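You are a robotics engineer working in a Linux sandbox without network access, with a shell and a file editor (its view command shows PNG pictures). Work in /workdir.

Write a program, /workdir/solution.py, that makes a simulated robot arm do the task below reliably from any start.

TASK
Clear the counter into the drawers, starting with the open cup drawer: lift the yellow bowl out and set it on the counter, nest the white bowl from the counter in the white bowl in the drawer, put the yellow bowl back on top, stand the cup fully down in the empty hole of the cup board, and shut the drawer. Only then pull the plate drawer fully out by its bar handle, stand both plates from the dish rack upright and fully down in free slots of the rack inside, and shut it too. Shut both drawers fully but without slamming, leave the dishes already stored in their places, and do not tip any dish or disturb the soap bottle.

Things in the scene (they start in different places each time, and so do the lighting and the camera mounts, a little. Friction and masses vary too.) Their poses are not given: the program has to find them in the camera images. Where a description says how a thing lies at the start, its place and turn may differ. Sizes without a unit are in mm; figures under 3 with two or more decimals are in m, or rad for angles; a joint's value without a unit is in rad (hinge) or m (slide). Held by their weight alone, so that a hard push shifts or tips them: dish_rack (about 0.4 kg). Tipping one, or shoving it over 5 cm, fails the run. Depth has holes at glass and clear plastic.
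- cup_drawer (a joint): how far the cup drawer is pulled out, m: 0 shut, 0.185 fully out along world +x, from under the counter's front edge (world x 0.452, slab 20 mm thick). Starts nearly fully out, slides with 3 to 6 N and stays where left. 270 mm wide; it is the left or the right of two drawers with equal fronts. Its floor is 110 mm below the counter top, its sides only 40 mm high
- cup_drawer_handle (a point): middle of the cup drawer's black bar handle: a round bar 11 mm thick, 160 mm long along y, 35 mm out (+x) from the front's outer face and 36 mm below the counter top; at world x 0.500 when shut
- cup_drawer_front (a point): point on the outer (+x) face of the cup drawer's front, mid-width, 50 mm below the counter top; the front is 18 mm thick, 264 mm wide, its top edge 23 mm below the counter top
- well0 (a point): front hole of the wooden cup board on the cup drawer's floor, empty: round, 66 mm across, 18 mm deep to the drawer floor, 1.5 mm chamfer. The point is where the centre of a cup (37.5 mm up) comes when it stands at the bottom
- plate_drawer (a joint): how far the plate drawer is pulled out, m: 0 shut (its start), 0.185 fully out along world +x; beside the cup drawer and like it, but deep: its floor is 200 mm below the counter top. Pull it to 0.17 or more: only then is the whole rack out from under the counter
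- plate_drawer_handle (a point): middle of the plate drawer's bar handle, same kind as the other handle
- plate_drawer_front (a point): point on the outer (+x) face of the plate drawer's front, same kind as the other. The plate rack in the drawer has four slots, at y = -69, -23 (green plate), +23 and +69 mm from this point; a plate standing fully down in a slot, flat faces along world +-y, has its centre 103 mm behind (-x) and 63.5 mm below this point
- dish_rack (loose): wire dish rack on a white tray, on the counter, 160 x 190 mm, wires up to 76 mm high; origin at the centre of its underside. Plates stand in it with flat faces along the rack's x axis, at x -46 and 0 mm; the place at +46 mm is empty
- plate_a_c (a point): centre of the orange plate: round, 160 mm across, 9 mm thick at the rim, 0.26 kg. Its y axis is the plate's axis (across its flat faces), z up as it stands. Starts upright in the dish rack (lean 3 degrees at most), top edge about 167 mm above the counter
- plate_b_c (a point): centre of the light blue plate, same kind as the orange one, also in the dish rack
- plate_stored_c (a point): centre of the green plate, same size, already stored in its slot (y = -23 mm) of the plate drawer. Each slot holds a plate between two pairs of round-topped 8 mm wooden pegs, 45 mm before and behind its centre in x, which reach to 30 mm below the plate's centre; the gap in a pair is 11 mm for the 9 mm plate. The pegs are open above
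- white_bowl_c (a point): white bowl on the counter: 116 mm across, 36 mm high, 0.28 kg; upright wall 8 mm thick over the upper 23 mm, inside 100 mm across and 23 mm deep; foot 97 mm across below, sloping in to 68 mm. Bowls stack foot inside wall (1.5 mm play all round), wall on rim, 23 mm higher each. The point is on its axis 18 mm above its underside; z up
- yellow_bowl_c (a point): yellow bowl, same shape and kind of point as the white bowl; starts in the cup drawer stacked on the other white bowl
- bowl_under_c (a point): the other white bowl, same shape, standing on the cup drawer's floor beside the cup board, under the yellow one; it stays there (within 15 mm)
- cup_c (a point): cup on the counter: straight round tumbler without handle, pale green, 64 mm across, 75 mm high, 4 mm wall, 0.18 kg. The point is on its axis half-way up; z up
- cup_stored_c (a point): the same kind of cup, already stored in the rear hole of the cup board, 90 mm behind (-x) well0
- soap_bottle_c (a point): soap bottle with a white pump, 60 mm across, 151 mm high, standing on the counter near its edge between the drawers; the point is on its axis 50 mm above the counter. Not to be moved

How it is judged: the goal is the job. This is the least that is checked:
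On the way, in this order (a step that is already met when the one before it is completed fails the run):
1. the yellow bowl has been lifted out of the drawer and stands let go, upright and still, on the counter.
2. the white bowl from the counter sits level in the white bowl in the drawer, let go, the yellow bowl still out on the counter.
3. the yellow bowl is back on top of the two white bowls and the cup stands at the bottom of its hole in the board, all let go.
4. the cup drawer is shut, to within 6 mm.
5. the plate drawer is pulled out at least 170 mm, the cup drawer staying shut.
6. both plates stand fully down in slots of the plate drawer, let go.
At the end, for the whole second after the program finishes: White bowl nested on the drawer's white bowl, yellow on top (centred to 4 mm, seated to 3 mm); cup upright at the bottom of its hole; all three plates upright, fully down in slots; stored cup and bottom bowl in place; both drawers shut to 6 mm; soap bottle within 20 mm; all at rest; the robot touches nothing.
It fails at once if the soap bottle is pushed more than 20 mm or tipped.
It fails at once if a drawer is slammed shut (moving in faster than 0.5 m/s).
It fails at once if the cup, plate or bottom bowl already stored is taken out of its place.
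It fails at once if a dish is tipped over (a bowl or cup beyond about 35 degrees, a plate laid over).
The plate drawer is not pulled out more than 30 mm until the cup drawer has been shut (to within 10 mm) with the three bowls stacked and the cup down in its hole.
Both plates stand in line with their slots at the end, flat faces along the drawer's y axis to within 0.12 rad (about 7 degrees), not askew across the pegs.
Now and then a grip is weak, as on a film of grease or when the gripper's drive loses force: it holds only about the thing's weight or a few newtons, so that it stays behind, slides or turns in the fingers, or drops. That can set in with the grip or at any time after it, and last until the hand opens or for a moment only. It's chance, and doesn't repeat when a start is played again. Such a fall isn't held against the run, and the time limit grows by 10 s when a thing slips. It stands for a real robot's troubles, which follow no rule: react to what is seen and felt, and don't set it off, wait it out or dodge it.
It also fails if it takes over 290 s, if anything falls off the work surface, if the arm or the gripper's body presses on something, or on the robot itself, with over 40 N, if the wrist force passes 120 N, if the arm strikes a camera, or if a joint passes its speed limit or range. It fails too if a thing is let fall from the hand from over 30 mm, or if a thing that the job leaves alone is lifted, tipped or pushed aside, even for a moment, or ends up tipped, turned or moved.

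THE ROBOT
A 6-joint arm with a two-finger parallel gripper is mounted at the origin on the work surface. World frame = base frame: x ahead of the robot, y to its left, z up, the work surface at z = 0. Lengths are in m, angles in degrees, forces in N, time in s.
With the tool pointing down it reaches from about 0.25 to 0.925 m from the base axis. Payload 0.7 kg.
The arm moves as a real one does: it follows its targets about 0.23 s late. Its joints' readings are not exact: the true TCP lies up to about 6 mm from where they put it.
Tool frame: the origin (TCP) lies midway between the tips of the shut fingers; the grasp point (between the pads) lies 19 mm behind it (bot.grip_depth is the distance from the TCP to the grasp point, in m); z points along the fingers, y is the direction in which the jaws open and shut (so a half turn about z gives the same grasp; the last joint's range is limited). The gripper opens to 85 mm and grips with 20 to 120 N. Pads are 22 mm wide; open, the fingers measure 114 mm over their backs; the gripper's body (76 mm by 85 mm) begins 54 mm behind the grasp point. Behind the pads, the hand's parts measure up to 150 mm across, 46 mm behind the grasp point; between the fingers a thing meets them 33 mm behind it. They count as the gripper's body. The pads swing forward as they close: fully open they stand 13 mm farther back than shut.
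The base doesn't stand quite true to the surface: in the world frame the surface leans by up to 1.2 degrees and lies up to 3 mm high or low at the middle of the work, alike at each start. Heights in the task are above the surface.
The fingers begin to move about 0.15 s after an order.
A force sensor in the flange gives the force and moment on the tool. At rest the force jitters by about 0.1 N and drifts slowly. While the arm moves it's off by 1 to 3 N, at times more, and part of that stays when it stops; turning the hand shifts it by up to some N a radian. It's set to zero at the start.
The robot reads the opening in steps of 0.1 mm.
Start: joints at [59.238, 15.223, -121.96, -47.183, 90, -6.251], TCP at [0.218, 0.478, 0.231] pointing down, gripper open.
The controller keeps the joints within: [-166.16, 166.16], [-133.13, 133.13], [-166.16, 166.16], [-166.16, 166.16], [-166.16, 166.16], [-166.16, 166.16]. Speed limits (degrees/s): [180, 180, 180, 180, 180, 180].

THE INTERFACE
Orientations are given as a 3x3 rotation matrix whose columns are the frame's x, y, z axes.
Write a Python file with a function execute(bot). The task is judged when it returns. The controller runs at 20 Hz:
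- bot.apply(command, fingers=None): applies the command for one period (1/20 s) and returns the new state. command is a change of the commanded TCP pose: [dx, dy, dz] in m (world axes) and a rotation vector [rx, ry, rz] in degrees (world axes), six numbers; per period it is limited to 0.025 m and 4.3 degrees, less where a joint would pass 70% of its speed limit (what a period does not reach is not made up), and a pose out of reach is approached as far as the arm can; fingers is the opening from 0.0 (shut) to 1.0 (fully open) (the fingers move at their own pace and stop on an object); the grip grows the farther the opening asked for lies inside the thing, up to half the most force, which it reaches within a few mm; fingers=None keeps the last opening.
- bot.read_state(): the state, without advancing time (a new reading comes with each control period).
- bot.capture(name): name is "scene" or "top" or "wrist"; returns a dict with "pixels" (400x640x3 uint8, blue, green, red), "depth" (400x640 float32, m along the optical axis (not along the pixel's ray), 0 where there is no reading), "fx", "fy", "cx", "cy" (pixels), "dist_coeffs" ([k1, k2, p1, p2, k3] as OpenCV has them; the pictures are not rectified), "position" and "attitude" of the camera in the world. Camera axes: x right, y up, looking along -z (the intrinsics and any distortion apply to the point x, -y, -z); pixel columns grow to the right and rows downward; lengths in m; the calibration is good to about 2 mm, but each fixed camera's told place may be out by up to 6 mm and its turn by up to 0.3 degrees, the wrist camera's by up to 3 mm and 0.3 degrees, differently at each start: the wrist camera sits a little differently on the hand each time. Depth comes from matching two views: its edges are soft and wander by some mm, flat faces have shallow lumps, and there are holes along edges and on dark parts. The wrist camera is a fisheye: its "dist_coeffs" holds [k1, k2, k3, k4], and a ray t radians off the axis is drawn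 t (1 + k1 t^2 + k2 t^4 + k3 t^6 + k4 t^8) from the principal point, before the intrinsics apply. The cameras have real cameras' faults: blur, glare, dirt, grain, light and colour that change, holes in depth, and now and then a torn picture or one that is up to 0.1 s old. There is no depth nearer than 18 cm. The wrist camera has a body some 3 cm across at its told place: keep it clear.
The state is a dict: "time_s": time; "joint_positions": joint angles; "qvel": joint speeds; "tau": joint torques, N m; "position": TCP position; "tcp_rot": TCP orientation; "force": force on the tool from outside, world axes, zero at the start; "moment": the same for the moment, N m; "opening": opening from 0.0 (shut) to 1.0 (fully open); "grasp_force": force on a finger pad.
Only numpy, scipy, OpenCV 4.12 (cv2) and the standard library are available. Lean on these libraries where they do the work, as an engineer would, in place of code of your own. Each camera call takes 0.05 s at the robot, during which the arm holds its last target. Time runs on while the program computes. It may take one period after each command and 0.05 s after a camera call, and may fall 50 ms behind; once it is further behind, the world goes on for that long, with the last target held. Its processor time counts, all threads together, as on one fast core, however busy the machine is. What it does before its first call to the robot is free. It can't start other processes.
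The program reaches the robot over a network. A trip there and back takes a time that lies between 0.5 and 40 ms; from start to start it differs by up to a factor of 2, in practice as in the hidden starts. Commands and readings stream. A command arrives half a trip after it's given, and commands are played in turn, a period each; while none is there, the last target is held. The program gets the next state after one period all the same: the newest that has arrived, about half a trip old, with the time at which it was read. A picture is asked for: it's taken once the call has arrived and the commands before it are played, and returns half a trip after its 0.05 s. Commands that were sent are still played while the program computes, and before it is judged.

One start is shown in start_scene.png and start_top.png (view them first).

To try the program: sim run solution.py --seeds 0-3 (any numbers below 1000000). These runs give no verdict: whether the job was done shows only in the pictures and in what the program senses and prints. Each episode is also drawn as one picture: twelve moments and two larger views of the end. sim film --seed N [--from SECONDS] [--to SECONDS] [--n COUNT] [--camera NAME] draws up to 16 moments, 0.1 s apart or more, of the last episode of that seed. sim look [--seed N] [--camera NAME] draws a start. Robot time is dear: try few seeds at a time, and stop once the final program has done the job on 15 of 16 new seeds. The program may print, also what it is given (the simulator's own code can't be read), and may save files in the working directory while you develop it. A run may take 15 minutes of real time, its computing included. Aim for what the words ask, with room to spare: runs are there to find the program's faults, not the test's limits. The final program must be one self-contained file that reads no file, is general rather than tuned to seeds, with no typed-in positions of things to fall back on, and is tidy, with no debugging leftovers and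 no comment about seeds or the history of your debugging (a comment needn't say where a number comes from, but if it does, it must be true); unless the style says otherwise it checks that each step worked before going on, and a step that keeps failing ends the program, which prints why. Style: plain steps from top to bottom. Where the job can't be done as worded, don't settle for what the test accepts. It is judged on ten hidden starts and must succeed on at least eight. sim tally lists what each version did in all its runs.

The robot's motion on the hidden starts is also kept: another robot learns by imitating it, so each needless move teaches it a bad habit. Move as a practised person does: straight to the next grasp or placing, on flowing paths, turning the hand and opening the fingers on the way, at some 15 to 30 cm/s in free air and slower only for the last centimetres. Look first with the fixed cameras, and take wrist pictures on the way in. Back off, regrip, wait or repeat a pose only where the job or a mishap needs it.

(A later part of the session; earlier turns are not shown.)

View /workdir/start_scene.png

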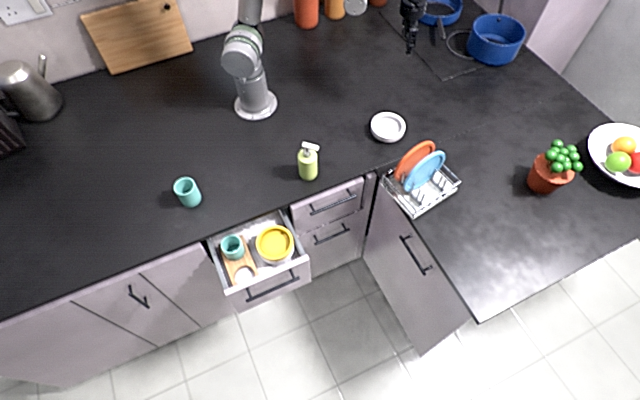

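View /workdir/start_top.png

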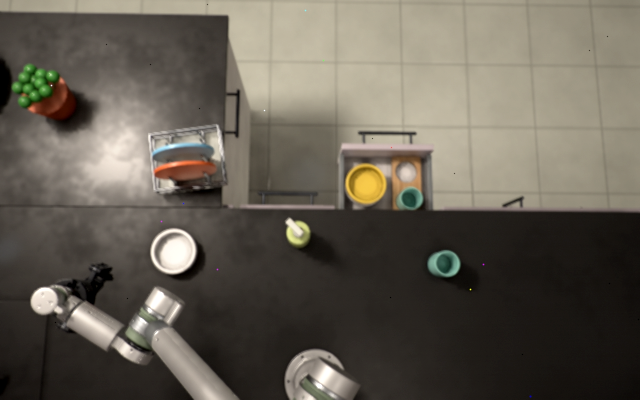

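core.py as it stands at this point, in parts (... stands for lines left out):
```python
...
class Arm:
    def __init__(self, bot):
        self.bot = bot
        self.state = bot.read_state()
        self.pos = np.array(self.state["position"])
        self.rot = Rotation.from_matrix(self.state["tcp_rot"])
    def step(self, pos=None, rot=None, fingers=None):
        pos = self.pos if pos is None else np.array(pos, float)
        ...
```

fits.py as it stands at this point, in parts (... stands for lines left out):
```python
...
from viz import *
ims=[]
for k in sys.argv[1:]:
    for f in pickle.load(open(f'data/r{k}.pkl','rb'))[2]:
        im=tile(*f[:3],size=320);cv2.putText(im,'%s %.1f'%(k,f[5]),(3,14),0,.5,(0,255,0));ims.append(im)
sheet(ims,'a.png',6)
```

```bash
cd /workdir; cat > a.py <<'E'
exec(open('off.py').read())
for k,ts in ((43018,[36.2]),(11072,[35.5,37.8]),(65035,[35.5,37.7]),(34327,[33.5,34.7,37.3,8.7,17.4]),(57432,[40.1])):
    log=load(k)[0];T=np.array([s['time_s'] for c,f,s in log])
    for t in ts:
        i=np.argmin(abs(T-t));j=i-4+np.argmax([log[n][2]['force'][2] for n in range(i-4,i+1)])
        s=log[j][2];B=[log[n][2] for n in range(j-8,j-4)]
        F=s['force']-np.mean([b['force'] for b in B],0);M=s['moment']-np.mean([b['moment'] for b in B],0)
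        fl=-.193*s['tcp_rot'][:,2];P=fl+np.cross(F,M)/(F@F);P=P+F*(-.043-P[2])/F[2]
        print(k,t,F.round(1),(P-[.007,0,0])[:2]*1e3,np.std([b['force'] for b in B],0).round(2),np.std([b['moment'] for b in B],0).round(3))
W=levelled(57432);ims=[]
for k,ts in ((57432,(65.2,69.1,77.4,81.3)),(11072,(57.5,67.8))):
  W=levelled(k)
  for t in ts:
    w=min(W,key=lambda w:abs(w['t']-t));ims.append(cv2.resize(w['pixels'][100:290,280:360],None,fx=4,fy=4,interpolation=cv2.INTER_CUBIC))
cv2.imwrite('b.png',np.hstack(ims))
E
python3 a.py; ls -la data | grep r[0-9]; python3 fits.py 57432; sim tally
```

View /workdir/b.png

View /workdir/pics/film_20_0.png

```text
43018 36.2 [-2.5  0.7 15.9] [-17.4979   7.3963] [0.08 0.06 0.25] [0.006 0.008 0.007]
11072 35.5 [-1.5  0.4  9.6] [-7.9325 28.3694] [0.41 0.18 0.23] [0.003 0.006 0.004]
11072 37.8 [-4.7  4.8 24. ] [ 2.61   26.9167] [0.22 0.66 0.22] [0.079 0.017 0.016]
65035 35.5 [-1.4  0.4  8.6] [-9.2418 25.5402] [0.1  0.05 0.37] [0.004 0.004 0.008]
65035 37.7 [-6.3  1.8 19.2] [12.4086 23.524 ] [0.15 0.43 0.18] [0.098 0.007 0.03 ]
34327 33.5 [-3.3  0.7 16.1] [-17.2921  16.1648] [0.16 0.08 0.19] [0.006 0.01  0.011]
34327 34.7 [-0.1 -0.2 19. ] [-16.9248  26.9914] [0.41 0.48 1.18] [0.141 0.085 0.046]
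34327 37.3 [-4.   4.  22.1] [ -9.0954 -28.0551] [0.19 0.83 3.33] [0.061 0.243 0.028]
34327 8.7 [-3.4 -2.9 21.2] [ 2.373  27.4418] [0.16 0.13 0.24] [0.008 0.009 0.003]
34327 17.4 [-2.9 -1.8 14.6] [-6.2714 21.6571] [0.12 0.18 0.1 ] [0.007 0.005 0.008]
57432 40.1 [-5.1  0.5 17.1] [ 1.8434 27.5542] [0.09 0.15 0.14] [0.007 0.016 0.003]
-rw-r--r-- 1 agent agent 41256110 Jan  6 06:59 r11072.pkl
-rw-r--r-- 1 agent agent 67108864 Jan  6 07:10 r13725.pkl
-rw-r--r-- 1 agent agent 61004901 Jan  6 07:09 r34327.pkl
-rw-r--r-- 1 agent agent 36653225 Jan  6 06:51 r43018.pkl
-rw-r--r-- 1 agent agent 67108864 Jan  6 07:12 r47852.pkl
-rw-r--r-- 1 agent agent 59093731 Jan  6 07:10 r57432.pkl
-rw-r--r-- 1 agent agent 33662376 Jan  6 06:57 r65035.pkl
version 1, probe.py: 12 runs, on seeds 0-11; peak wrist force 0 N, highest fall 0 mm, largest shift of a thing to be left alone 0 mm
version 2, dev.py: 1 runs, on seeds 7; peak wrist force 53 N, highest fall 0 mm, largest shift of a thing to be left alone 0 mm
version 3, dev.py: 1 runs, on seeds 7; peak wrist force 32 N, highest fall 2 mm, largest shift of a thing to be left alone 4 mm
version 4, dev.py: 2 runs, on seeds 2-3; peak wrist force 77 N, highest fall 0 mm, largest shift of a thing to be left alone 3 mm
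version 5, dev.py: 4 runs, on seeds 0-1,4-5; peak wrist force 85 N, highest fall 3 mm, largest shift of a thing to be left alone 9 mm
The program as it stands hasn't run.
```

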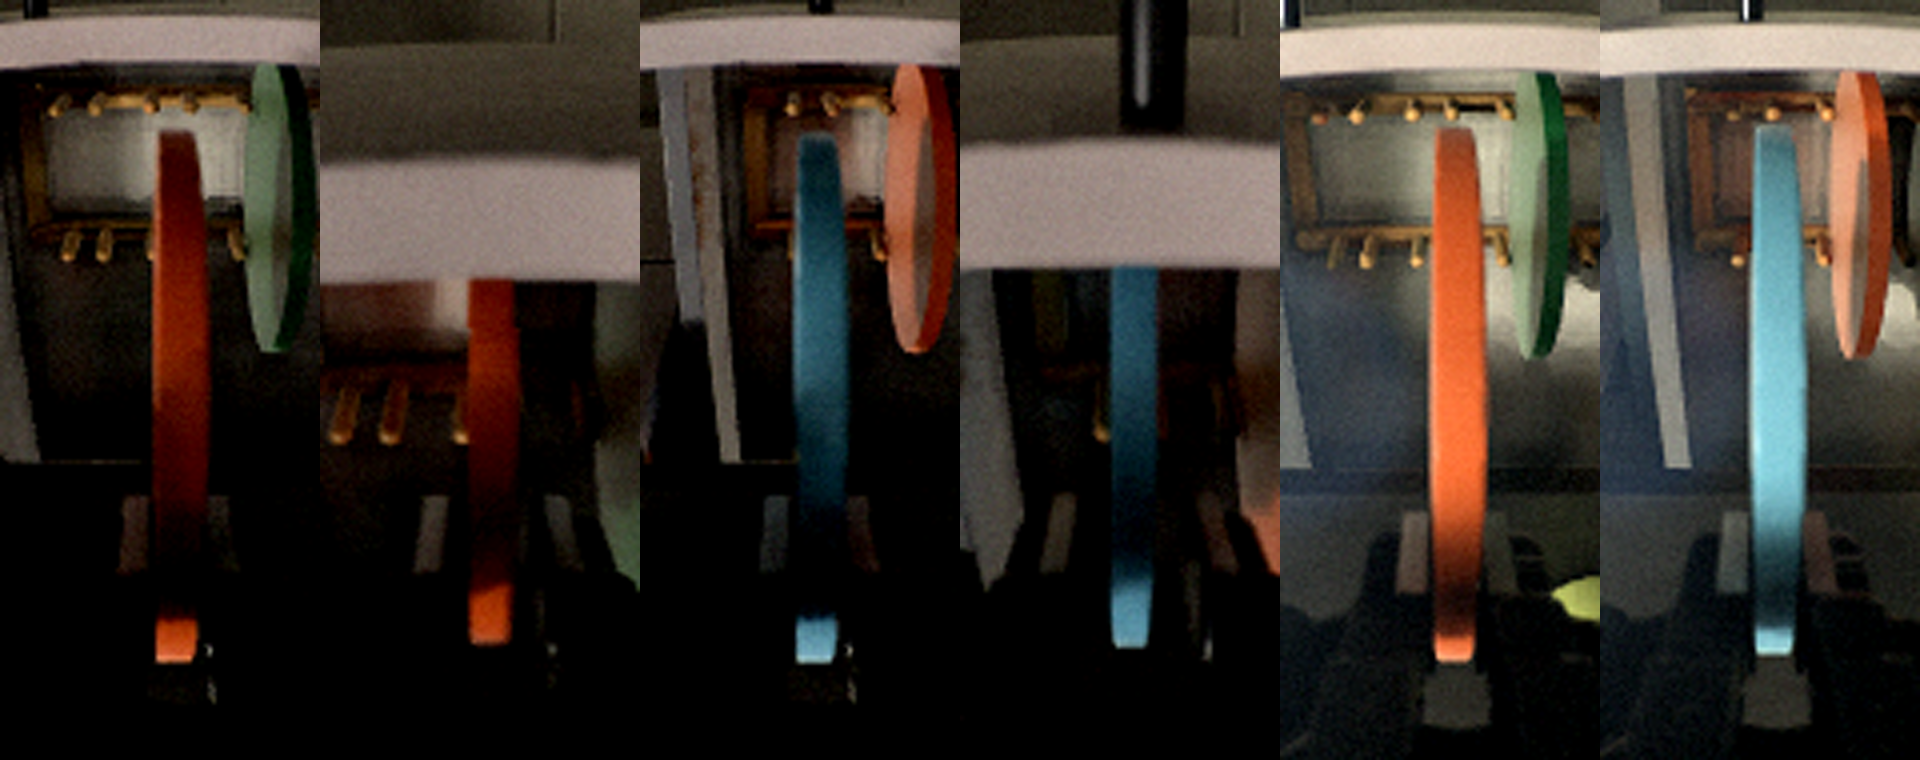

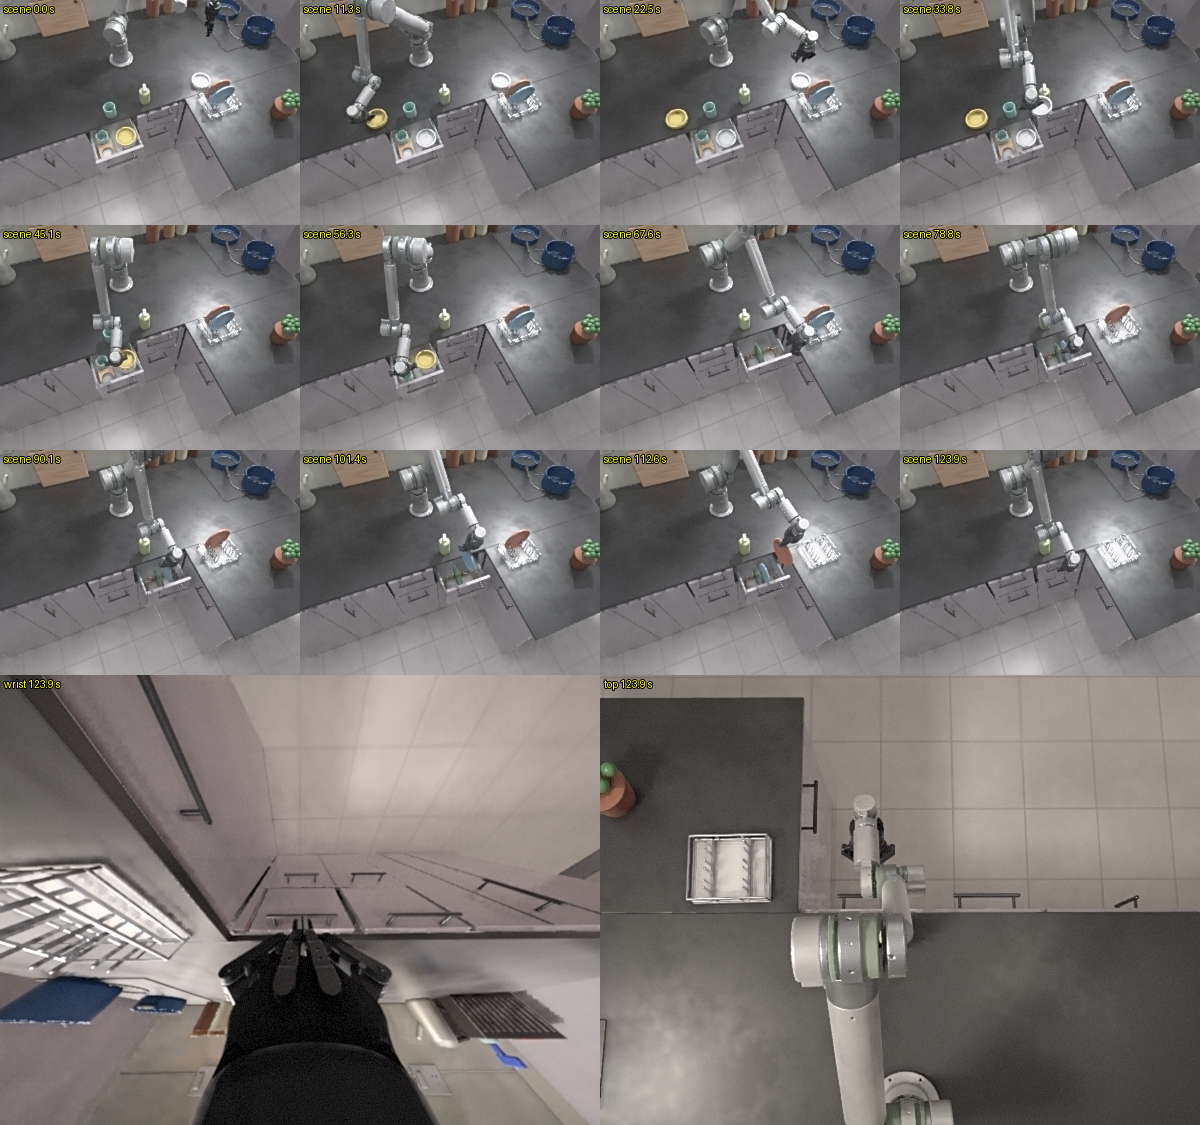

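```bash
cd /workdir; cat > a.py <<'E'
exec(open('off.py').read())
for k,fy in ((43018,.085),(65035,.082),(34327,.086),(57432,.08),(11072,-.2)):
    W=levelled(k);log,shots,F=load(k);f=F[0];y=f[3]+f[4][:3]
    g=y+[.104,-.057,.028];print(k)
    first=True
    for w in W:
        e=w['position']
        if w['t']<41 and e[0]>.6 and abs(e[1]-g[1])<.12 and e[2]<.2 and w['opening']>0.001:
            p,r,m=fit_edges(w,past_hand(front_edges(g,e),w),g,(.009,.009,0.0045) if first else (.003,.003,.003),[.01,.01,.005,0,0,0.02])
            if first: g=p;first=False
            print('  %.1f'%w['t'],w['tcp'].round(3),((p-g)*1e3).round(1),round(m,2),r.as_rotvec(degrees=True)[2].round(2))
E
python3 a.py
```

```text
43018
  2.9 [0.534 0.089 0.039] [0. 0. 0.] 0.84 0.65
  4.7 [ 0.53   0.086 -0.067] [0.3 1.7 1.9] 0.74 0.81
  16.1 [0.529 0.089 0.041] [-0.6  1.5  1. ] 0.88 0.86
  24.8 [0.53  0.088 0.05 ] [0.2 1.6 0.8] 0.95 0.86
  34.1 [0.517 0.017 0.051] [-0.4  3.   1.3] 0.92 0.95
  34.1 [0.517 0.017 0.051] [-0.6  2.9  1.4] 0.92 0.89
65035
  3.0 [0.532 0.08  0.028] [0. 0. 0.] 0.87 0.67
  16.9 [0.53  0.084 0.032] [-0.1  2.5  2.4] 0.88 0.62
  19.1 [ 0.531  0.084 -0.07 ] [0.6 1.6 2.6] 0.64 0.82
  24.9 [0.531 0.084 0.053] [-0.2  2.3  2. ] 0.96 0.64
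  27.2 [ 0.531  0.083 -0.047] [0.8 0.2 3.6] 0.67 0.61
  33.6 [0.52  0.016 0.056] [-0.3  2.8  0.6] 0.72 0.74
  38.0 [ 0.568  0.014 -0.071] [-3.7  0.1  2.8] 0.63 1.29
34327
  2.9 [0.526 0.092 0.028] [0. 0. 0.] 0.87 0.78
  15.5 [0.526 0.088 0.037] [-0.2  0.6  0.4] 0.79 0.87
  17.7 [ 0.528  0.087 -0.067] [ 1.9 -0.4  1. ] 0.54 0.76
  23.1 [0.525 0.09  0.059] [0.5 0.6 0.4] 0.87 0.85
  25.2 [ 0.528  0.087 -0.043] [ 2.2 -1.1  1.1] 0.59 0.71
  31.4 [0.514 0.021 0.056] [0.  1.4 0.4] 0.84 0.69
  37.6 [ 0.57   0.016 -0.068] [3.9 0.2 1.8] 0.46 0.03
57432
  2.9 [0.529 0.087 0.029] [0. 0. 0.] 0.87 0.55
  20.4 [0.533 0.081 0.032] [0.1 0.4 1.1] 0.7 0.51
  22.6 [ 0.535  0.083 -0.071] [1.6 0.5 1.5] 0.63 0.58
  28.8 [0.535 0.082 0.055] [0.5 0.3 0.9] 0.79 0.61
  30.9 [ 0.536  0.083 -0.048] [1.4 0.2 1.3] 0.62 0.56
  36.5 [0.523 0.01  0.056] [-0.2  1.3  0.9] 0.83 0.43
  40.4 [ 0.572  0.013 -0.071] [1.1 0.9 2.1] 0.75 0.92
11072
  3.8 [ 0.536 -0.197  0.03 ] [0. 0. 0.] 0.92 0.58
  14.9 [ 0.525 -0.197  0.028] [0.1 0.3 0.3] 0.88 0.58
  17.2 [ 0.528 -0.197 -0.074] [0.8 0.3 0.6] 0.8 0.67
  22.7 [ 0.526 -0.196  0.049] [-0.   0.5  0. ] 0.91 0.58
  25.1 [ 0.53  -0.199 -0.052] [ 1.3 -0.8  1.4] 0.79 0.7
  33.7 [ 0.516 -0.271  0.056] [0.4 1.5 0.3] 0.88 0.52
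  38.1 [ 0.565 -0.267 -0.076] [-3.1 -0.7  1. ] 0.64 1.01
```

```bash
cd /workdir; cat > a.py <<'E'
exec(open('off.py').read())
rows=[];rhs=[];true=np.array([.003,-.0105])
for k in (43018,65035,34327,57432,11072):
    log,shots,F=load(k)
    for n,i,s,c in shots:
        if n!='wrist':continue
        P=point_cloud(c,2);e=c['position'];P=P[(abs(P[:,2]+.0105*P[:,1])<.012)&(P[:,0]<.44)&(np.hypot(*(P-e)[:,:2].T)<.3)]
        if len(P)<1500 or min(np.linalg.eigvalsh(np.cov(P[:,:2].T)))<.035**2: continue
        for _ in range(5):
            A=np.c_[P[:,:2],np.ones(len(P))];q=np.linalg.lstsq(A,P[:,2],rcond=None)[0];r=P[:,2]-A@q;P=P[abs(r)<2.2*r.std()]
        d=q[:2]-true;az=np.arctan2(s['position'][1],s['position'][0]);B=Rotation.from_euler('z',az).as_matrix();R=s['tcp_rot']
        w=np.array([-d[1],d[0]])  # world rotation that levels it
        M=np.c_[B,R[:,2]]
        rows+=[M[0],M[1]];rhs+=list(w)
        print(k,'%.0f az %.0f'%(s['time_s'],np.degrees(az)),R[:,2].round(2),np.degrees(B[:2,:2].T@w).round(2),len(P),r.std().round(4))
for y in (.085,-.2):
    M=np.c_[np.eye(3),attitude(pose_at(np.zeros(3))).as_matrix()[:,2]];rows+=[M[2]*3];rhs+=[-np.radians(.68)*3]
rows=np.array(rows);rhs=np.array(rhs)
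for cols in ([0,1,2,3],[0,1,2]):
    x=np.linalg.lstsq(rows[:,cols],rhs,rcond=None)[0];print(np.degrees(x),np.degrees((rows[:,cols]@x-rhs).std()))
E
python3 a.py
```

```text
43018 8 az -21 [-0.34 -0.01 -0.94] [-0.07 -0.9 ] 2985 0.0006
43018 12 az 33 [-0.33  0.06 -0.94] [-0.42 -0.65] 3160 0.0007
43018 20 az -20 [-0.34 -0.02 -0.94] [-0.07 -0.98] 2820 0.0007
43018 30 az -49 [-0.33 -0.02 -0.94] [ 0.13 -0.95] 4815 0.0008
43018 44 az -22 [-0.33 -0.01 -0.95] [ 0.05 -0.67] 2351 0.0006
43018 51 az 30 [ 0.   -0.35 -0.94] [ 0.17 -0.95] 1747 0.001
65035 7 az 21 [-0.34 -0.01 -0.94] [-0.48 -0.69] 1396 0.0006
65035 12 az -44 [-0.34 -0.02 -0.94] [-0.06 -0.96] 4502 0.0007
65035 21 az 20 [-0.34 -0.   -0.94] [-0.41 -0.64] 3729 0.0007
65035 29 az 45 [-0.34 -0.01 -0.94] [-0.39 -0.48] 5466 0.0008
65035 44 az -21 [-0.33 -0.01 -0.94] [ 0.07 -0.87] 2149 0.0005
34327 7 az 26 [-0.34 -0.01 -0.94] [-0.38 -0.62] 2659 0.0006
34327 10 az 47 [-0.34  0.04 -0.94] [ 1.32 -0.37] 4161 0.0049
34327 20 az 25 [-0.34 -0.02 -0.94] [-0.35 -0.62] 2667 0.0007
34327 27 az -30 [-0.33 -0.   -0.94] [-0.11 -0.89] 3318 0.0007
34327 45 az -20 [-0.33 -0.   -0.94] [-0.05 -0.81] 2078 0.0005
34327 49 az -22 [-0.34 -0.   -0.94] [-0.01 -0.82] 2203 0.001
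34327 49 az -22 [-0.34 -0.   -0.94] [ 0.01 -0.77] 2235 0.001
34327 49 az -22 [-0.34 -0.   -0.94] [ 0.01 -0.85] 2253 0.001
34327 50 az -20 [-0.34 -0.   -0.94] [ 0.01 -0.81] 1820 0.0006
34327 60 az -18 [-0.33 -0.01 -0.94] [-0.01 -0.82] 1448 0.0005
57432 12 az -50 [-0.34 -0.   -0.94] [ 0.02 -0.77] 4394 0.0007
57432 15 az -50 [-0.34 -0.   -0.94] [ 0.05 -0.79] 4079 0.0007
57432 25 az 16 [-0.34 -0.01 -0.94] [-0.2  -0.64] 2950 0.0007
57432 33 az 28 [-0.33  0.   -0.94] [-0.19 -0.61] 3205 0.0007
57432 47 az -21 [-0.33 -0.01 -0.94] [-0.05 -0.76] 2126 0.0005
57432 55 az 29 [ 0.06 -0.34 -0.94] [ 0.09 -0.84] 1768 0.0011
57432 57 az 30 [ 0.06 -0.35 -0.94] [ 0.12 -0.8 ] 1496 0.0009
57432 57 az 30 [ 0.07 -0.34 -0.94] [ 0.1  -0.78] 1791 0.001
57432 58 az 30 [ 0.1  -0.33 -0.94] [ 0.05 -0.86] 1527 0.0009
57432 59 az 30 [ 0.07 -0.34 -0.94] [ 0.07 -0.77] 1840 0.0011
57432 72 az 30 [ 0.06 -0.34 -0.94] [ 0.08 -0.84] 2512 0.0011
11072 8 az -26 [-0.34 -0.01 -0.94] [ 0.04 -0.76] 1674 0.0006
11072 11 az -42 [-0.33 -0.03 -0.94] [ 0.09 -0.7 ] 3674 0.0007
11072 19 az -26 [-0.33 -0.02 -0.94] [ 0.04 -0.72] 4438 0.0007
11072 28 az 43 [-0.3   0.14 -0.94] [-0.09 -0.65] 2790 0.0008
11072 46 az 9 [-0.33 -0.01 -0.94] [-0.08 -0.57] 2599 0.0005
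11072 53 az 36 [ 0.04 -0.34 -0.94] [ 0.04 -0.75] 2317 0.0011
11072 63 az 39 [ 0.03 -0.35 -0.94] [ 0.05 -0.77] 3651 0.001
[ 0.1293 -0.6901 -0.1063  0.6106] 0.1924242279068667
[-0.0212 -0.7561 -0.68  ] 0.2110608774145075
```

```bash
cd /workdir; python3 - <<'E'
s=open('p1.py').read()
s=s.replace("FAST, STEADY, NEAR, CREEP = 0.27, 0.17, 0.10, 0.013","SAG, TWIST = np.radians([-0.72, 0.65])      # the hand's true pitch, and turn about its axis, less the reported ones\nFLANGE = 0.193                              # from the TCP back to the force sensor\nFAST, STEADY, NEAR, GLIDE, CREEP = 0.27, 0.18, 0.10, 0.05, 0.013")
s=s.replace("LEAN = np.radians(20)       #","LEAN = np.radians(20)                       #")
s=s.replace("GOOD_MATCH = 0.45           #","GOOD_MATCH = 0.45                           #")
s=s.replace('''    def open_front(self):
        """Middle of the outer top edge of the open drawer's front."""
        x, _, z = self.cloud.T
        top = self.cloud[(x > FRONT_SHUT_X + 0.015) & (x < FRONT_SHUT_X + TRAVEL + 0.02) & (abs(z - FRONT_TOP) < 0.008)]
''','''    def open_front(self):
        """Middle of the outer top edge of the front of a drawer that stands well out."""
        x, _, z = self.cloud.T
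        top = self.cloud[(x > FRONT_SHUT_X + 0.06) & (x < FRONT_SHUT_X + TRAVEL + 0.02) & (abs(z - FRONT_TOP) < 0.008)]
''')
a=s.index("def plate_edges"); b=s.index("def bar_edges")
s=s[:a]+'''def plate_edges(centre, eye, axis=Y, lowest=-PLATE_R):
    """Both edges of an upright plate's rim, and the end, on the eye's side, at which the rim turns out of sight."""
    parts = []
    for side in (axis * PLATE_THICK / 2, -axis * PLATE_THICK / 2):
        ring = circle(centre + side, PLATE_R, axis, 40)
        parts.append(ring[np.sum((ring[:, 2] - centre - side) * (eye - ring[:, 2]), 1) > 0])
    sight = eye - centre - axis * ((eye - centre) @ axis)
    spread = np.arccos(PLATE_R / np.linalg.norm(sight))
    ends = centre + Rotation.from_rotvec([axis * spread, -axis * spread]).apply(unit(sight)) * PLATE_R
    end = ends[ends[:, 2].argmin()]
    edges = np.concatenate(parts + [line(end - axis * 0.003, end + axis * 0.003, 1)] * 4)
    return edges[edges[:, 2, 2] > centre[2] + lowest]


'''+s[b:]
s=s.replace('''    matched = (abs(rows @ step - found) < 0.7) & (strength > 1.5)
''','''    matched = (abs(rows @ step - found) < 0.7) & (strength > 1.5)
    around = (uv[:, 2] + np.array([-2, 0, 2])[:, None, None] * normal).astype(np.float32)
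    burnt_out = cv2.remap(image, around, None, cv2.INTER_NEAREST).min((0, 2)) > 240
''').replace("matched.mean()","matched.sum() / max((~burnt_out | matched).sum(), len(edges) / 2)")
s=s.replace("Returns the pivot's place, the turn, and the share of strokes that match.","Returns the pivot's place, the turn, and the share of the strokes that\n    match, not counting those lost in glare.")
s+='''

def plate_by_depth(shot, centre, axis):
    """Centre of the upright plate whose upper rim the wrist depth shows near this place, or None."""
    frame = np.array([axis, np.cross(UP, axis), UP])
    across, along, up = frame @ (point_cloud(shot) - centre).T
    own = (abs(across) < 0.02) & (abs(along) < PLATE_R + 0.015) & (up > 0.015) & (up < PLATE_R + 0.015)
    LOG('   arc', own.sum(), np.ptp(along[own]).round(3) if own.any() else 0) #D
    if own.sum() < 60 or np.ptp(along[own]) < 0.06:
        return None
    shift = optimize.least_squares(lambda p: np.hypot(along[own] - p[0], up[own] - p[1]) - PLATE_R, [0, 0],
                                   loss="cauchy", f_scale=0.0015, x_scale=0.01).x
    return centre + np.r_[np.median(across[own]), shift] @ frame
'''
open('p1.py','w').write(s)

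s=open('p2.py').read()
a=s.index("class Arm:"); b=s.index("# ---------------------------------------------------------------- keeping clear")
s=s[:a]+'''class Arm:
    """The robot, seen from the counter's frame.

    Paths are straight legs; the commanded pose is a running average over them, which rounds the corners
    and eases the starts and stops.
    """
    WINDOW = np.hanning(10)[1:-1]

    def __init__(self, bot, axes, origin):
        self.bot, self.axes, self.origin = bot, axes, origin
        state = bot.read_state()
        self.read(state)
        self.sent = Rotation.from_matrix(axes.T @ state["tcp_rot"])
        self.pose = np.r_[self.tcp, (Rotation.from_matrix(self.rot) * Rotation.from_euler("x", np.pi)).as_euler("ZYX")]
        self.aims = [self.pose] * len(self.WINDOW)

    @staticmethod
    def true_attitude(reported, tcp, sign=1):
        """The hand's attitude from the reported one, or with sign -1 the reverse."""
        pitch = Rotation.from_rotvec(sign * SAG * unit(np.cross(UP, tcp)))
        return pitch * reported * Rotation.from_rotvec(sign * TWIST * UP)

    def level(self, points):
        return (points - self.origin) @ self.axes

    def read(self, state):
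        self.tcp = self.level(state["position"])
        self.rot = self.true_attitude(Rotation.from_matrix(self.axes.T @ state["tcp_rot"]), self.tcp).as_matrix()
        self.load = np.array([state["force"], state["moment"]]) @ self.axes
        self.opening, self.grip = state["opening"] * JAW_SPAN, state["grasp_force"]

    def step(self, pose, opening=None):
        target = self.true_attitude(attitude(pose), pose[:3], -1)
        command = np.r_[self.axes @ (pose - self.pose)[:3], self.axes @ (target * self.sent.inv()).as_rotvec(degrees=True)]
        self.read(self.bot.apply(command, None if opening is None else opening / JAW_SPAN))
        self.pose, self.sent = pose, target

    def aim(self, pose, opening=None):
        self.aims = self.aims[1:] + [pose]
        self.step(np.average(self.aims, 0, self.WINDOW), opening)

    def follow(self, legs, opening=None, until=None, flow=False):
        """Go through legs of (pose, speed), setting the opening once the first leg is behind.

        With flow, the arm is left in motion for the next legs.  Stops early, and returns True, once until() holds.
        """
        times, poses = [0.0], [self.aims[-1]]
        for pose, speed in legs:
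            change = pose - poses[-1]
            times.append(times[-1] + max(np.linalg.norm(change[:3]) / speed, np.linalg.norm(change[3:]) / TURN_RATE))
            poses.append(pose)
        clock = np.arange(1, times[-1] / PERIOD + (1 if flow else len(self.WINDOW))) * PERIOD
        for time in clock:
            pose = np.array([np.interp(time, times, column) for column in np.transpose(poses)])
            self.aim(pose, opening if time >= min(times[1] + 0.25, clock[-1]) else None)
            if until and until():
                self.aims = [self.pose] * len(self.WINDOW)
                return True
        return False

    def settle(self, until=None):
        """Finish the path and let the arm catch up with it.  Stops early, and returns True, once until() holds."""
        for _ in range(20):
            before = self.tcp
            self.aim(self.aims[-1])
            if until and until():
                return True
            if np.linalg.norm(self.tcp - before) < 0.0004 and np.allclose(self.aims[0], self.aims[-1]):
                break
        return False

    def feel(self, legs, direction, limit, opening=None, unloaded=None):
        """Follow the legs until something keeps pushing back against the direction, and stop there.

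        Returns by how much the force and moment rose at the contact, or None if there was none.
        """
        loads = [self.load if unloaded is None else unloaded] * 8

        def pushed():
            loads.append(self.load)
            last, now = [(loads[0] - load)[0] @ direction for load in loads[-2:]]
            return min(last, now) > limit or now > 2.2 * limit

        if not self.follow(legs, opening, pushed) and not self.settle(pushed):
            return None
        self.step(shifted(self.pose, direction * np.clip((self.tcp - self.pose[:3]) @ direction, -0.02, 0)))
        self.aims = [self.pose] * len(self.WINDOW)
        return loads[-1] - np.mean(loads[-8:-4], 0)

    def contact_point(self, load, z):
        """Where a contact's line of force passes this height."""
        force, moment = load
        point = self.tcp - self.rot[:, 2] * FLANGE + np.cross(force, moment) / (force @ force)
        return point + force * (z - point[2]) / force[2]

    def close(self, opening=0.0):
        """Close the fingers until they stop."""
        for tick in range(30):
            before = self.opening
            self.aim(self.aims[-1], opening)
            if tick > 4 and before - self.opening < 0.0003:
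                break

    def release(self, opening):
        """Open the fingers, and wait until they are well on their way."""
        halfway = (self.opening + opening) / 2
        for _ in range(20):
            self.aim(self.aims[-1], opening)
            if self.opening > halfway - 0.001:
                break

    def cloud(self, camera):
        return self.level(point_cloud(steady_depth(self.bot, camera)))

    def look(self):
        """A wrist picture, with the hand's pose at the moment it was taken."""
        shot = self.bot.capture("wrist")
        reported = self.axes.T @ shot["attitude"] @ self.mount[0].T
        tcp = self.level(shot["position"]) - reported @ self.mount[1]
        rot = self.true_attitude(Rotation.from_matrix(reported), tcp).as_matrix()
        return dict(shot, attitude=rot @ self.mount[0], position=tcp + rot @ self.mount[1],
                    tcp=tcp, tcp_rot=rot, opening=self.opening)


'''+s[b:]
s=s.replace('''        state = bot.read_state()
        self.read(state)
''','''        shot, state = bot.capture("wrist"), bot.read_state()
        self.mount = state["tcp_rot"].T @ shot["attitude"], (shot["position"] - state["position"]) @ state["tcp_rot"]
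        self.read(state)
''')
s=s.replace("def route(self, start, goal, balls, opening=None):","def route(self, start, goal, balls):").replace("FAST, opening)","FAST)")
open('p2.py','w').write(s)

s=open('p3.py').read()
a=s.index("class Worker:"); b=s.index("def slot_centre")
s=s[:a]+'''class Worker:
    def __init__(self, arm, obstacles, dishes, bottle):
        self.arm, self.obstacles, self.dishes, self.bottle = arm, obstacles, dishes, bottle
        self.way_out = arm.pose     # the pose at which the hand is clear of what it last worked on

    def leave_by(self, z, x=0.0):
        self.way_out = shifted(self.arm.pose, [x, 0, max(z - self.arm.pose[2], 0)])

    def travel(self, goal, balls, opening=None, level=-1.0, until=None):
        """Go to the goal, coming in no lower than level.  The end is a gentle descent, fit for a picture."""
        over = shifted(goal, UP * max(level - goal[2], 0.025))
        legs = [(self.way_out, STEADY), *self.obstacles.route(self.way_out, over, balls), (over, STEADY),
                (shifted(goal, UP * 0.025), STEADY), (goal, GLIDE)]
        self.way_out = over
        return self.arm.follow(legs, opening, until, flow=True)

    def locate(self, name, model, guess, flat=None, reach=0.018, turn=(0, 0, 0), tint=dict, shot=None):
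        """Refine a place with the wrist camera.

        flat is a level face near it, as (height over the place, inner and outer radius): its depth gives the height.
        """
        for _ in range(3):
            shot = shot or self.arm.look()
            level = flat and flat_height(shot, guess + UP * flat[0], *flat[1:])
            point = guess if level is None else np.r_[guess[:2], level - flat[0]]
            edges = past_hand(model(point, shot["position"]), shot)
            sigma = [reach / 2, reach / 2, 0.004 if flat and level is None else 0.0007, *turn]
            point, rotation, match = fit_edges(tint(shot), edges, point, (reach, reach, 0), sigma)
            LOG(name, point, point - guess, rotation.as_rotvec(degrees=True).round(1), round(match, 2)) #D
            if match > GOOD_MATCH:
                if not np.allclose(self.arm.aims[0], self.arm.pose):    # a late picture on the way down reads too low
                    point[2] = max(point[2], guess[2] - 0.003)
                return point, rotation
            self.arm.settle()
            shot = None
        raise NotSeen(f"the wrist camera does not find the {name}")

    def search(self, find):
        """Rise for a view, and look with each camera in turn for something that is not where it was."""
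        self.way_out = shifted(self.way_out, UP * max(0.2 - self.way_out[2], 0))
        self.arm.follow([(self.way_out, STEADY)])
        self.arm.settle()
        for camera in ("wrist", "top", "scene"):
            try:
                return find(HeightMap(self.arm.cloud(camera)))
            except Failure as error:
                failure = error
        raise failure

    # ---- picking up

    def best_yaw(self, kind, point):
        """The heading for a grasp on the counter that leaves the hand room and needs the least turning."""
        yaws = np.arctan2(point[1], point[0]) + np.radians(np.arange(-100, 101, 5))
        poses = np.array([kind.grasp(point, yaw) for yaw in yaws])
        room = self.obstacles.clearance(poses, hand_balls(kind.opening))
        cost = abs(yaws) + 200 * (0.025 - room).clip(0) + 10 * (np.hypot(poses[:, 0], poses[:, 1]) < 0.27)
        LOG('yaw', np.degrees(yaws[cost.argmin()]).round(), room[cost.argmin()].round(3)) #D
        return yaws[cost.argmin()]

    def aim_at_vessel(self, dish, pause=False):
        """Go over a bowl or cup and look.  Returns the grasp, and the height at which the dish will be clear."""
        kind, in_drawer = dish.kind, dish.point[2] < 0.02
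        self.obstacles.remove(dish.point, kind.radius)
        yaw = 0.0 if in_drawer else self.best_yaw(kind, dish.point)
        self.travel(shifted(kind.grasp(dish.point, yaw), UP * 0.08), hand_balls(kind.opening), kind.opening, 0.04)
        if pause:
            self.arm.settle()
        flat = (-BOWL_STEP, 0, 0.04) if kind is BOWL else (-CUP_HEIGHT, 0.04, 0.12)
        dish.point, _ = self.locate(dish.name, kind.edges, dish.point, flat, 0.021, (0.01, 0.01, 0))
        return kind.grasp(dish.point, yaw), kind.height - kind.offset[2] + 0.04

    def aim_at_plate(self, dish):
        """Go over a plate and look.  Returns the grasp, and the height at which the plate will be clear."""
        hover = shifted(PLATE.grasp(dish.point, dish.angle + np.pi / 2), UP * 0.085)
        self.travel(hover, hand_balls(PLATE.opening), PLATE.opening, 0.05)
        axis, shot = heading(dish.angle), self.arm.look()
        centre = plate_by_depth(shot, dish.point, axis)
        LOG('by depth', None if centre is None else centre - dish.point) #D
        guess, reach = (dish.point, 0.018) if centre is None else (centre, 0.003)
        dish.point, turn = self.locate(dish.name, lambda point, eye: plate_edges(point, eye, axis, -0.03), guess,
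                                       reach=reach, turn=(0.03, 0.03, 0.05), shot=shot)
        dish.angle += turn.as_rotvec()[2]
        self.obstacles.remove_plate(dish.point, heading(dish.angle))
        lean = heading(dish.angle) * (turn.apply(UP * 0.06) @ heading(dish.angle))
        grasp = shifted(PLATE.grasp(dish.point, dish.angle + np.pi / 2), lean)
        return grasp, max(grasp[2] + 0.11, 0.18)

    def pick(self, dish, aim=None):
        arm, kind = self.arm, dish.kind
        grasp, clear = aim or (self.aim_at_plate if kind is PLATE else self.aim_at_vessel)(dish)
        push = arm.feel([(shifted(grasp, UP * 0.04), STEADY), (grasp, NEAR)], -UP, 8)
        if push is not None:
            raise Mishap(f"the fingers struck the {dish.name}")
        for _ in range(2):
            arm.close()
            LOG('closed', arm.opening, arm.grip, arm.load[0]) #D
            if abs(arm.opening - kind.width) < 0.004 and arm.grip > 25:
                return self.leave_by(clear)
            arm.release(kind.opening)
        raise Mishap(f"the fingers get no firm hold of the {dish.name}")

    # ---- carrying and setting down

    def holding(self, dish):
        return self.arm.opening > dish.kind.width - 0.004 and self.arm.grip > 0.5

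    def carry(self, dish, goal, level=-1.0):
        """Carry a dish to the goal, and take a picture as it arrives."""
        arm, kind = self.arm, dish.kind
        if self.travel(goal, kind.loaded_hand, level=level, until=lambda: arm.opening < kind.width - 0.004):
            raise Mishap(f"the {dish.name} slipped out of the fingers")
        if kind is CUP:     # the hole leaves the cup only a millimetre of play
            arm.settle()
        return arm.look()

    def in_hand(self, dish, shot):
        """The dish's point from the TCP, and its turn, as the picture shows it held at yaw 0."""
        kind = dish.kind
        usual = shot["tcp"] + kind.offset
        if kind is PLATE:
            shot, reach, sigma = by_colour(shot), (0.006, 0.0045, 0), [0.003, 0.005, 0, 0.01, 0, 0.01]
        else:
            reach, sigma = (0.006, 0.0045, 0.006), [0.005, 0.005, 0.005, 0.03, 0.03, 0]
        fits = []
        for guess in (usual, usual - UP * 0.012):
            fits.append(fit_edges(shot, past_hand(kind.edges(guess, shot["position"]), shot), guess, reach, sigma))
            point, turn, match = max(fits, key=lambda fit: fit[2])
            LOG('in hand', dish.name, fits[-1][0] - usual, fits[-1][1].as_rotvec(degrees=True).round(1), round(fits[-1][2], 2), self.arm.opening, self.arm.grip) #D
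            if match > GOOD_MATCH and point[2] > usual[2] - 0.004:
                break
        if match < GOOD_MATCH or turn.magnitude() > np.radians(3.5):
            raise Askew(f"the {dish.name} has shifted in the fingers")
        return point - shot["tcp"], turn

    def lower(self, dish, goal, legs, slack):
        """Lower a dish by the legs, then on until it rests within slack of the goal; where it catches, ease it aside."""
        arm, kind = self.arm, dish.kind
        for limit in (5, 7, 9, 9):
            push = arm.feel(legs + [(shifted(goal, -UP * 0.008), CREEP)], -UP, limit)
            LOG('lower', arm.tcp - goal[:3], None if push is None else push[0]) #D
            if push is None or arm.tcp[2] < goal[2] + slack:
                return
            if arm.tcp[2] > goal[2] + 0.06:
                break
            if kind is PLATE:
                away = Y * np.sign(push[0, 1])
            else:
                foot = arm.tcp + kind.offset - UP * kind.height
                away = unit(foot - arm.contact_point(push, foot[2]))
            LOG('  away', away) #D
            goal = shifted(goal, away * 0.0015)
            legs = [(shifted(arm.pose, UP * 0.004), 2 * CREEP), (np.r_[goal[:2], arm.pose[2] + 0.004, goal[3:]], CREEP / 2)]
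        raise Mishap(f"the {dish.name} does not go down")

    def let_go(self, dish, place, opening, model, leeway=0.006):
        """Open the fingers, and see that the dish stands upright within leeway of its place."""
        arm = self.arm
        arm.release(opening)
        dish.point = place
        reach, sigma = np.full(3, 0.75 * leeway), [leeway / 2] * 3 + [0.03, 0.03, 0]
        if dish.kind is PLATE:
            reach, sigma = Y * leeway, [0, leeway / 2, 0, 0.03, 0, 0.02]
        for _ in range(3):
            shot = arm.look()
            point, turn, match = fit_edges(shot, past_hand(model(place, shot["position"]), shot), place, reach, sigma)
            LOG('let go', dish.name, point, point - place, turn.as_rotvec(degrees=True).round(1), round(match, 2)) #D
            if match > GOOD_MATCH and abs(point - place).max() < leeway and turn.magnitude() < np.radians(5):
                return self.leave_by(max(arm.tcp[2] + 0.05, 0.03))
            arm.settle()
        raise Mishap(f"the {dish.name} does not stand as it should")

    def free_spot(self, kind, near):
        """A place on the counter, near and not across the bottle, with room for a bowl or cup and the hand."""
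        spots = np.array([[x, y, self.bottle[2] + kind.height] for x in np.arange(0.25, EDGE_X - 0.07, 0.02)
                          for y in np.arange(-0.45, 0.45, 0.02) if np.hypot(x, y - kind.offset[1]) > 0.28])
        across = (spots[:, 1] - self.bottle[1]) * (near[1] - self.bottle[1]) < 0
        spots = spots[np.argsort(np.linalg.norm(spots - near, axis=1) + 0.15 * across)]
        for batch in np.array_split(spots, 20):
            room = self.obstacles.clearance(np.array([kind.grasp(spot) for spot in batch]), kind.loaded_hand)
            if room.max() > 0.03:
                return batch[np.argmax(room > 0.03)]
        raise Failure("there is no free place on the counter")

    def put_on_counter(self, dish):
        kind = dish.kind
        spot = self.free_spot(kind, self.arm.tcp + kind.offset)
        shot = self.carry(dish, shifted(kind.grasp(spot), UP * 0.045))
        try:
            offset, slow = self.in_hand(dish, shot)[0], 0.009
        except Askew:       # it will level itself on the counter, but may touch early
            offset, slow = kind.offset, 0.03
        goal = pose_at(spot - offset)
        self.lower(dish, goal, [(shifted(goal, UP * slow), NEAR)], 0.05)
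        self.obstacles.add(spot, kind.radius)
        self.let_go(dish, spot, kind.opening, kind.edges, 0.012)

    def nest(self, dish, under, front):
        shot = self.carry(dish, shifted(BOWL.grasp(under.point), UP * 0.115), 0.05)
        offset, _ = self.in_hand(dish, shot)
        held = shot["tcp"] + offset

        def model(rim, eye):
            edges = past_front(bowl_edges(rim, eye), eye, front)
            return edges[np.hypot(*(at_height(edges, eye, held[2] - BOWL_STEP) - held)[:, :2].T) > BOWL_R + 0.004]

        with contextlib.suppress(NotSeen):      # white on white may not show; it is then taken to be where it was left
            under.point, _ = self.locate(under.name, model, under.point, (-BOWL_STEP, 0, 0.04), 0.0045, shot=shot)
        place = under.point + UP * BOWL_STEP
        goal = pose_at(place - offset)
        self.lower(dish, goal, [(shifted(goal, UP * 0.04), STEADY), (shifted(goal, UP * 0.008), NEAR)], 0.005)
        self.let_go(dish, place, BOWL.opening, bowl_edges)

    def stand_in_hole(self, dish, hole, front):
        shot = self.carry(dish, pose_at(np.r_[hole[:2] - [0.055, 0], 0.055]))
        offset, turn = self.in_hand(dish, shot)
        depth = BOARD_TOP - CUP_FLOOR
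        hole, _ = self.locate("hole", lambda mouth, eye: past_front(hole_edges(mouth, eye), eye, front), hole,
                              (-depth, 0, 0.026), 0.015, tint=by_colour, shot=shot)
        goal = pose_at(hole - UP * depth - offset + turn.apply(UP * CUP_HEIGHT))
        legs = [(shifted(goal, UP * 0.105), STEADY), (shifted(goal, UP * (depth + 0.006)), NEAR)]
        self.lower(dish, goal, legs, 0.006)
        self.let_go(dish, hole + UP * (CUP_HEIGHT - depth), 0.08,
                    lambda rim, eye: past_front(cup_edges(rim, eye), eye, front), 0.008)

    def roomy_slots(self, front):
        """The free inner slot, and the outer slot beside it unless the other leaves the hand more room."""
        poses = np.array([PLATE.grasp(slot_centre(front, y)) for y in (OUTER_SLOT, -OUTER_SLOT)])
        near, far = self.obstacles.clearance(poses, hand_balls(PLATE.opening))
        LOG('slots', near, far) #D
        return INNER_SLOT, OUTER_SLOT if near >= min(far, 0.015) else -OUTER_SLOT

    def stand_in_slot(self, dish, front, slot_y):
        hover = shifted(PLATE.grasp(slot_centre(front, slot_y)), [-0.005, 0, 0.165])
        shot = self.carry(dish, hover, hover[2] + 0.065)
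        offset, tilt = self.in_hand(dish, shot)
        front[:], turn = self.locate("drawer front", front_edges, front, (0, 0.01, 0.12), turn=(0, 0, 0.02), shot=shot)
        place = front + turn.apply(slot_centre(front, slot_y) - front)
        twist = (turn * tilt.inv()).as_rotvec()[2]
        sway = tilt.apply(-UP * 0.06) * Y
        goal = pose_at(place - Rotation.from_euler("z", twist).apply(offset) - sway, twist)
        midway = X * ((EDGE_X + front[0] - FRONT_THICK) / 2 - place[0])     # between the counter and the front
        legs = [(shifted(goal, midway + UP * 0.135), NEAR), (shifted(goal, midway + UP * 0.075), STEADY),
                (shifted(goal, UP * 0.05), NEAR), (shifted(goal, UP * 0.008), 0.03)]
        self.lower(dish, goal, legs, 0.022)
        dish.angle = twist - np.pi / 2
        self.let_go(dish, place, PLATE.opening, lambda centre, eye: past_front(plate_edges(centre, eye), eye, front))

    # ---- moving a dish, whatever happens on the way

    def find_again(self, dish):
        if dish.kind is PLATE:
            raise Failure(f"the {dish.name} does not stand where it could be gripped")
        others = [other.point for other in self.dishes if other is not dish and other.kind is dish.kind]
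        bases = [0.0, *np.arange(CUP_FLOOR, CUP_FLOOR + 0.06, BOWL_STEP / 2)]
        dish.point = self.search(lambda seen: seen.vessel(dish.name, dish.kind, bases, others))
        LOG('found again', dish.point) #D

    def move(self, dish, put, *place, aim=None):
        """Pick up a dish and put it in its place; after a mishap, go on from how things then are."""
        arm, kind = self.arm, dish.kind
        held = askew = False
        for _ in range(TRIES):
            try:
                if askew:
                    self.put_on_counter(dish)
                if askew or not held:
                    self.pick(dish, aim)
                return put(dish, *place)
            except Mishap as mishap:
                print("Trying again:", mishap)
                _R[0].capture('wrist'); _R[0].capture('scene') #D
                held, aim = self.holding(dish), None
                askew = held and isinstance(mishap, Askew) and kind is not PLATE
                self.leave_by(0.17 if held and kind is PLATE else max(dish.point[2] + kind.offset[2] + 0.08, 0.07))
                if not held:
                    arm.release(kind.opening)
                    strayed = np.hypot(*(arm.tcp - dish.point)[:2]) > np.hypot(*kind.offset[:2]) + 0.03
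                    if strayed or isinstance(mishap, NotSeen):
                        self.find_again(dish)
        raise Failure(f"the {dish.name} could not be put in its place")

    # ---- the drawers

    def shut(self, front):
        """Push a drawer home by its bar with the shut fingers."""
        arm = self.arm
        touch = pose_at(front + [BAR_OUT + 0.012, 0, BAR_Z - FRONT_TOP - 0.014])
        home = shifted(touch, X * (FRONT_SHUT_X - front[0]))
        arm.follow([(self.way_out, STEADY), (shifted(touch, [0.028, 0, 0.075]), FAST),
                    (shifted(touch, X * 0.022), STEADY)], opening=0.0, flow=True)
        legs = [(shifted(touch, X * 0.008), NEAR), (shifted(touch, -X * 0.008), GLIDE), (shifted(home, X * 0.01), STEADY)]
        for limit in (14, 20):
            push = arm.feel(legs + [(shifted(home, -X * 0.02), CREEP)], -X, limit)
            LOG('shut', arm.tcp - home[:3], None if push is None else push[0]) #D
            if push is not None and abs(arm.tcp[0] - home[0]) < 0.011:
                return self.leave_by(0.02, 0.04)
            legs = [(shifted(home, X * 0.01), GLIDE)] if arm.tcp[0] > home[0] else []
        arm.follow([(shifted(arm.pose, [0.04, 0, 0.07]), NEAR)])
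        raise Failure("the drawer does not go home")

    def pull(self, front):
        """Pull the plate drawer out to its stop by the bar.  Returns where its front then is."""
        arm, opening = self.arm, 0.028
        to_bar, to_tcp = np.array([BAR_OUT, 0, BAR_Z - FRONT_TOP]), np.array([-0.001, 0, -0.012])
        for _ in range(TRIES):
            hover = pose_at(front + to_bar + to_tcp + UP * 0.075, np.pi / 2, 0, LEAN)
            self.travel(hover, hand_balls(opening), opening)
            try:
                bar, _ = self.locate("handle", bar_edges, front + to_bar, (-BAR_Z, 0.055, 0.16), 0.021)
                front, grasp = bar - to_bar, np.r_[bar + to_tcp, hover[3:]]
                if arm.feel([(shifted(grasp, UP * 0.04), STEADY), (grasp, NEAR)], -UP, 8) is not None:
                    raise Mishap("the fingers struck the handle")
                unloaded = arm.load
                arm.close(2 * BAR_R - 0.001)
                LOG('closed', arm.opening, arm.grip, arm.load[0]) #D
                out = shifted(grasp, X * (FRONT_SHUT_X + TRAVEL - front[0]))
                legs = [(shifted(out, -X * 0.011), STEADY), (shifted(out, X * 0.04), CREEP)]
                push = arm.feel(legs, X, 13, unloaded=unloaded)
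                LOG('pull', arm.tcp - out[:3], None if push is None else push[0]) #D
                if push is None:
                    raise NotSeen("the handle slipped out of the fingers")
                front[0] = min(front[0] + arm.tcp[0] - grasp[0], FRONT_SHUT_X + TRAVEL)
                if arm.tcp[0] < out[0] - 0.011:
                    raise Mishap("the drawer stuck")
                arm.release(opening)
                self.leave_by(0.02)
                return front
            except Mishap as mishap:
                print("Trying again:", mishap)
                arm.release(opening)
                self.leave_by(0.03)
                if isinstance(mishap, NotSeen):
                    with contextlib.suppress(Failure):      # a front that does not stand well out is where it was
                        front[0] = self.search(HeightMap.open_front)[0]
        raise Failure("the plate drawer could not be pulled out")


'''+s[b:]
s=s.replace("aim = worker.aim_at_vessel(yellow)","aim = worker.aim_at_vessel(yellow, pause=True)")
open('p3.py','w').write(s)
s=open('p1.py').read().replace("TRIES = 4","TRIES = 5");open('p1.py','w').write(s)
s=open('rec.py').read()
s=s.replace("_F.append((shot,uv","_F.append(({'pixels':shot['pixels']},uv")
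s=s.replace("        _pk.dump((s.log,s.shots,_F),","""        z=lambda c:dict(c,pixels=cv2.imencode('.jpg',c['pixels'],[cv2.IMWRITE_JPEG_QUALITY,98,cv2.IMWRITE_JPEG_SAMPLING_FACTOR,cv2.IMWRITE_JPEG_SAMPLING_FACTOR_444])[1],**({'depth':(c['depth']*1e4).round().clip(0,65535).astype(np.uint16)} if 'depth' in c else {}))
        _pk.dump((s.log,[(*x[:3],z(x[3])) for x in s.shots[:60]],[(z(f[0]),*f[1:]) for f in _F[:80]]),""")
open('rec.py','w').write(s)
s=open('off.py').read()
s=s.replace("def load(k): return pickle.load(open(f'data/r{k}.pkl','rb'))","from viz import load")
s=s[:s.index("    return [dict(c,")]+'''    class B:
        def capture(s,n): return s.c
        def read_state(s): return s.s
    b=B();out=[];arm=None
    for n,i,s,c in shots:
        if n!='wrist': continue
        b.c,b.s=c,s
        if arm is None: arm=Arm(b,A,o)
        arm.read(s);out.append(dict(arm.look(),t=s['time_s']))
    return out
def show(n=6): sheet([tile(*d,size=320) for d in D],'a.png',n)
'''
open('off.py','w').write(s)
open('viz.py','a').write('''
import pickle
def load(k):
    log,shots,F=pickle.load(open(f'data/r{k}.pkl','rb'))
    for c in [x[3] for x in shots]+[f[0] for f in F]:
        if c['pixels'].ndim==1:
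            c['pixels']=cv2.imdecode(c['pixels'],1)
            if 'depth' in c: c['depth']=c['depth'].astype(np.float32)/1e4
    return log,shots,F
''')
s=open('fits.py').read().replace("pickle.load(open(f'data/r{k}.pkl','rb'))","load(k)");open('fits.py','w').write(s)
E
cat > a.py <<'E'
exec(open('off.py').read())
for k,ts,th in ((57432,(54.5,57.4,59.4,72.0),(65.2,77.4)),(11072,(52.6,63.0),(57.5,67.8)),(43018,(51.3,),(57.1,))):
    W=levelled(k);F=load(k)[2]
    for t in ts:
        w=min(W,key=lambda w:abs(w['t']-t));f=min(F,key=lambda f:abs(f[5]-t));g=f[3]
        ax=np.cross(w['tcp_rot'][:,1]*[1,1,0],UP);ax=unit(np.cross(UP,ax))
        c=plate_by_depth(w,g,ax)
        p,r,m=fit_edges(w,past_hand(plate_edges(c,w['position'],ax,-.03),w),c,(.003,.003,0),[.0015,.0015,.0007,.03,.03,.05])
        print(k,t,'old',f[4][:3],'depth',c-g,'fit',p-c,r.as_rotvec(degrees=True).round(1),round(m,2))
    for t in th:
        w=min(W,key=lambda w:abs(w['t']-t));u=w['tcp']+PLATE.offset
        p,r,m=fit_edges(by_colour(w),past_hand(plate_edges(u,w['position']),w),u,(.006,.0045,0),[.003,.005,0,.01,0,.01]);print('   hand',p-u,r.as_rotvec(degrees=True).round(1),round(m,2))
E
python3 a.py
```

```text
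57432 54.5 old [-0.0013  0.0073 -0.0004] depth [ 0.0008  0.0083 -0.0012] fit [-0.0001 -0.0001 -0.0004] [-0.1  0.3  0.8] 0.92
57432 57.4 old [-0.0011  0.0012 -0.0004] depth [ 0.0003  0.0001 -0.0009] fit [ 0.0004 -0.0004 -0.0003] [ 0.  -0.1  0.1] 0.94
57432 59.4 old [ 0.001  -0.0014 -0.0005] depth [ 0.0011 -0.0011 -0.0008] fit [ 0.001   0.0004 -0.0003] [ 0.2 -1.  -0. ] 0.94
57432 72.0 old [-0.0049  0.0053 -0.0011] depth [-0.0052  0.0053 -0.0018] fit [ 0.0019  0.0006 -0.0006] [ 0.3 -2.1  3.1] 0.94
   hand [-0.0025 -0.0004  0.    ] [-0.9  0.  -0.6] 0.83
   hand [-0.0013  0.0005 -0.    ] [ 0.3  0.  -0.4] 0.71
11072 52.6 old [ 0.0062 -0.0043 -0.0013] depth [ 0.0078 -0.0034 -0.002 ] fit [-0.0001 -0.0002 -0.0002] [-0.   0.   1.1] 0.94
11072 63.0 old [ 0.0057 -0.0075 -0.0004] depth [ 0.0061 -0.0058 -0.0025] fit [-0.0031 -0.0013  0.    ] [-0.1  0.7  1.1] 0.61
   hand [-0.001   0.0007 -0.    ] [-0.   0.  -0.4] 0.92
   hand [0.0014 0.001  0.    ] [ 0.  -0.  -0.4] 1.0
43018 51.3 old [ 0.0048  0.001  -0.0004] depth [ 0.007   0.0009 -0.0012] fit [-0.0003  0.0006 -0.0002] [0.  0.6 1.6] 0.78
   hand [-0.0024  0.0044 -0.    ] [ 0.1 -0.  -1.1] 0.96
```

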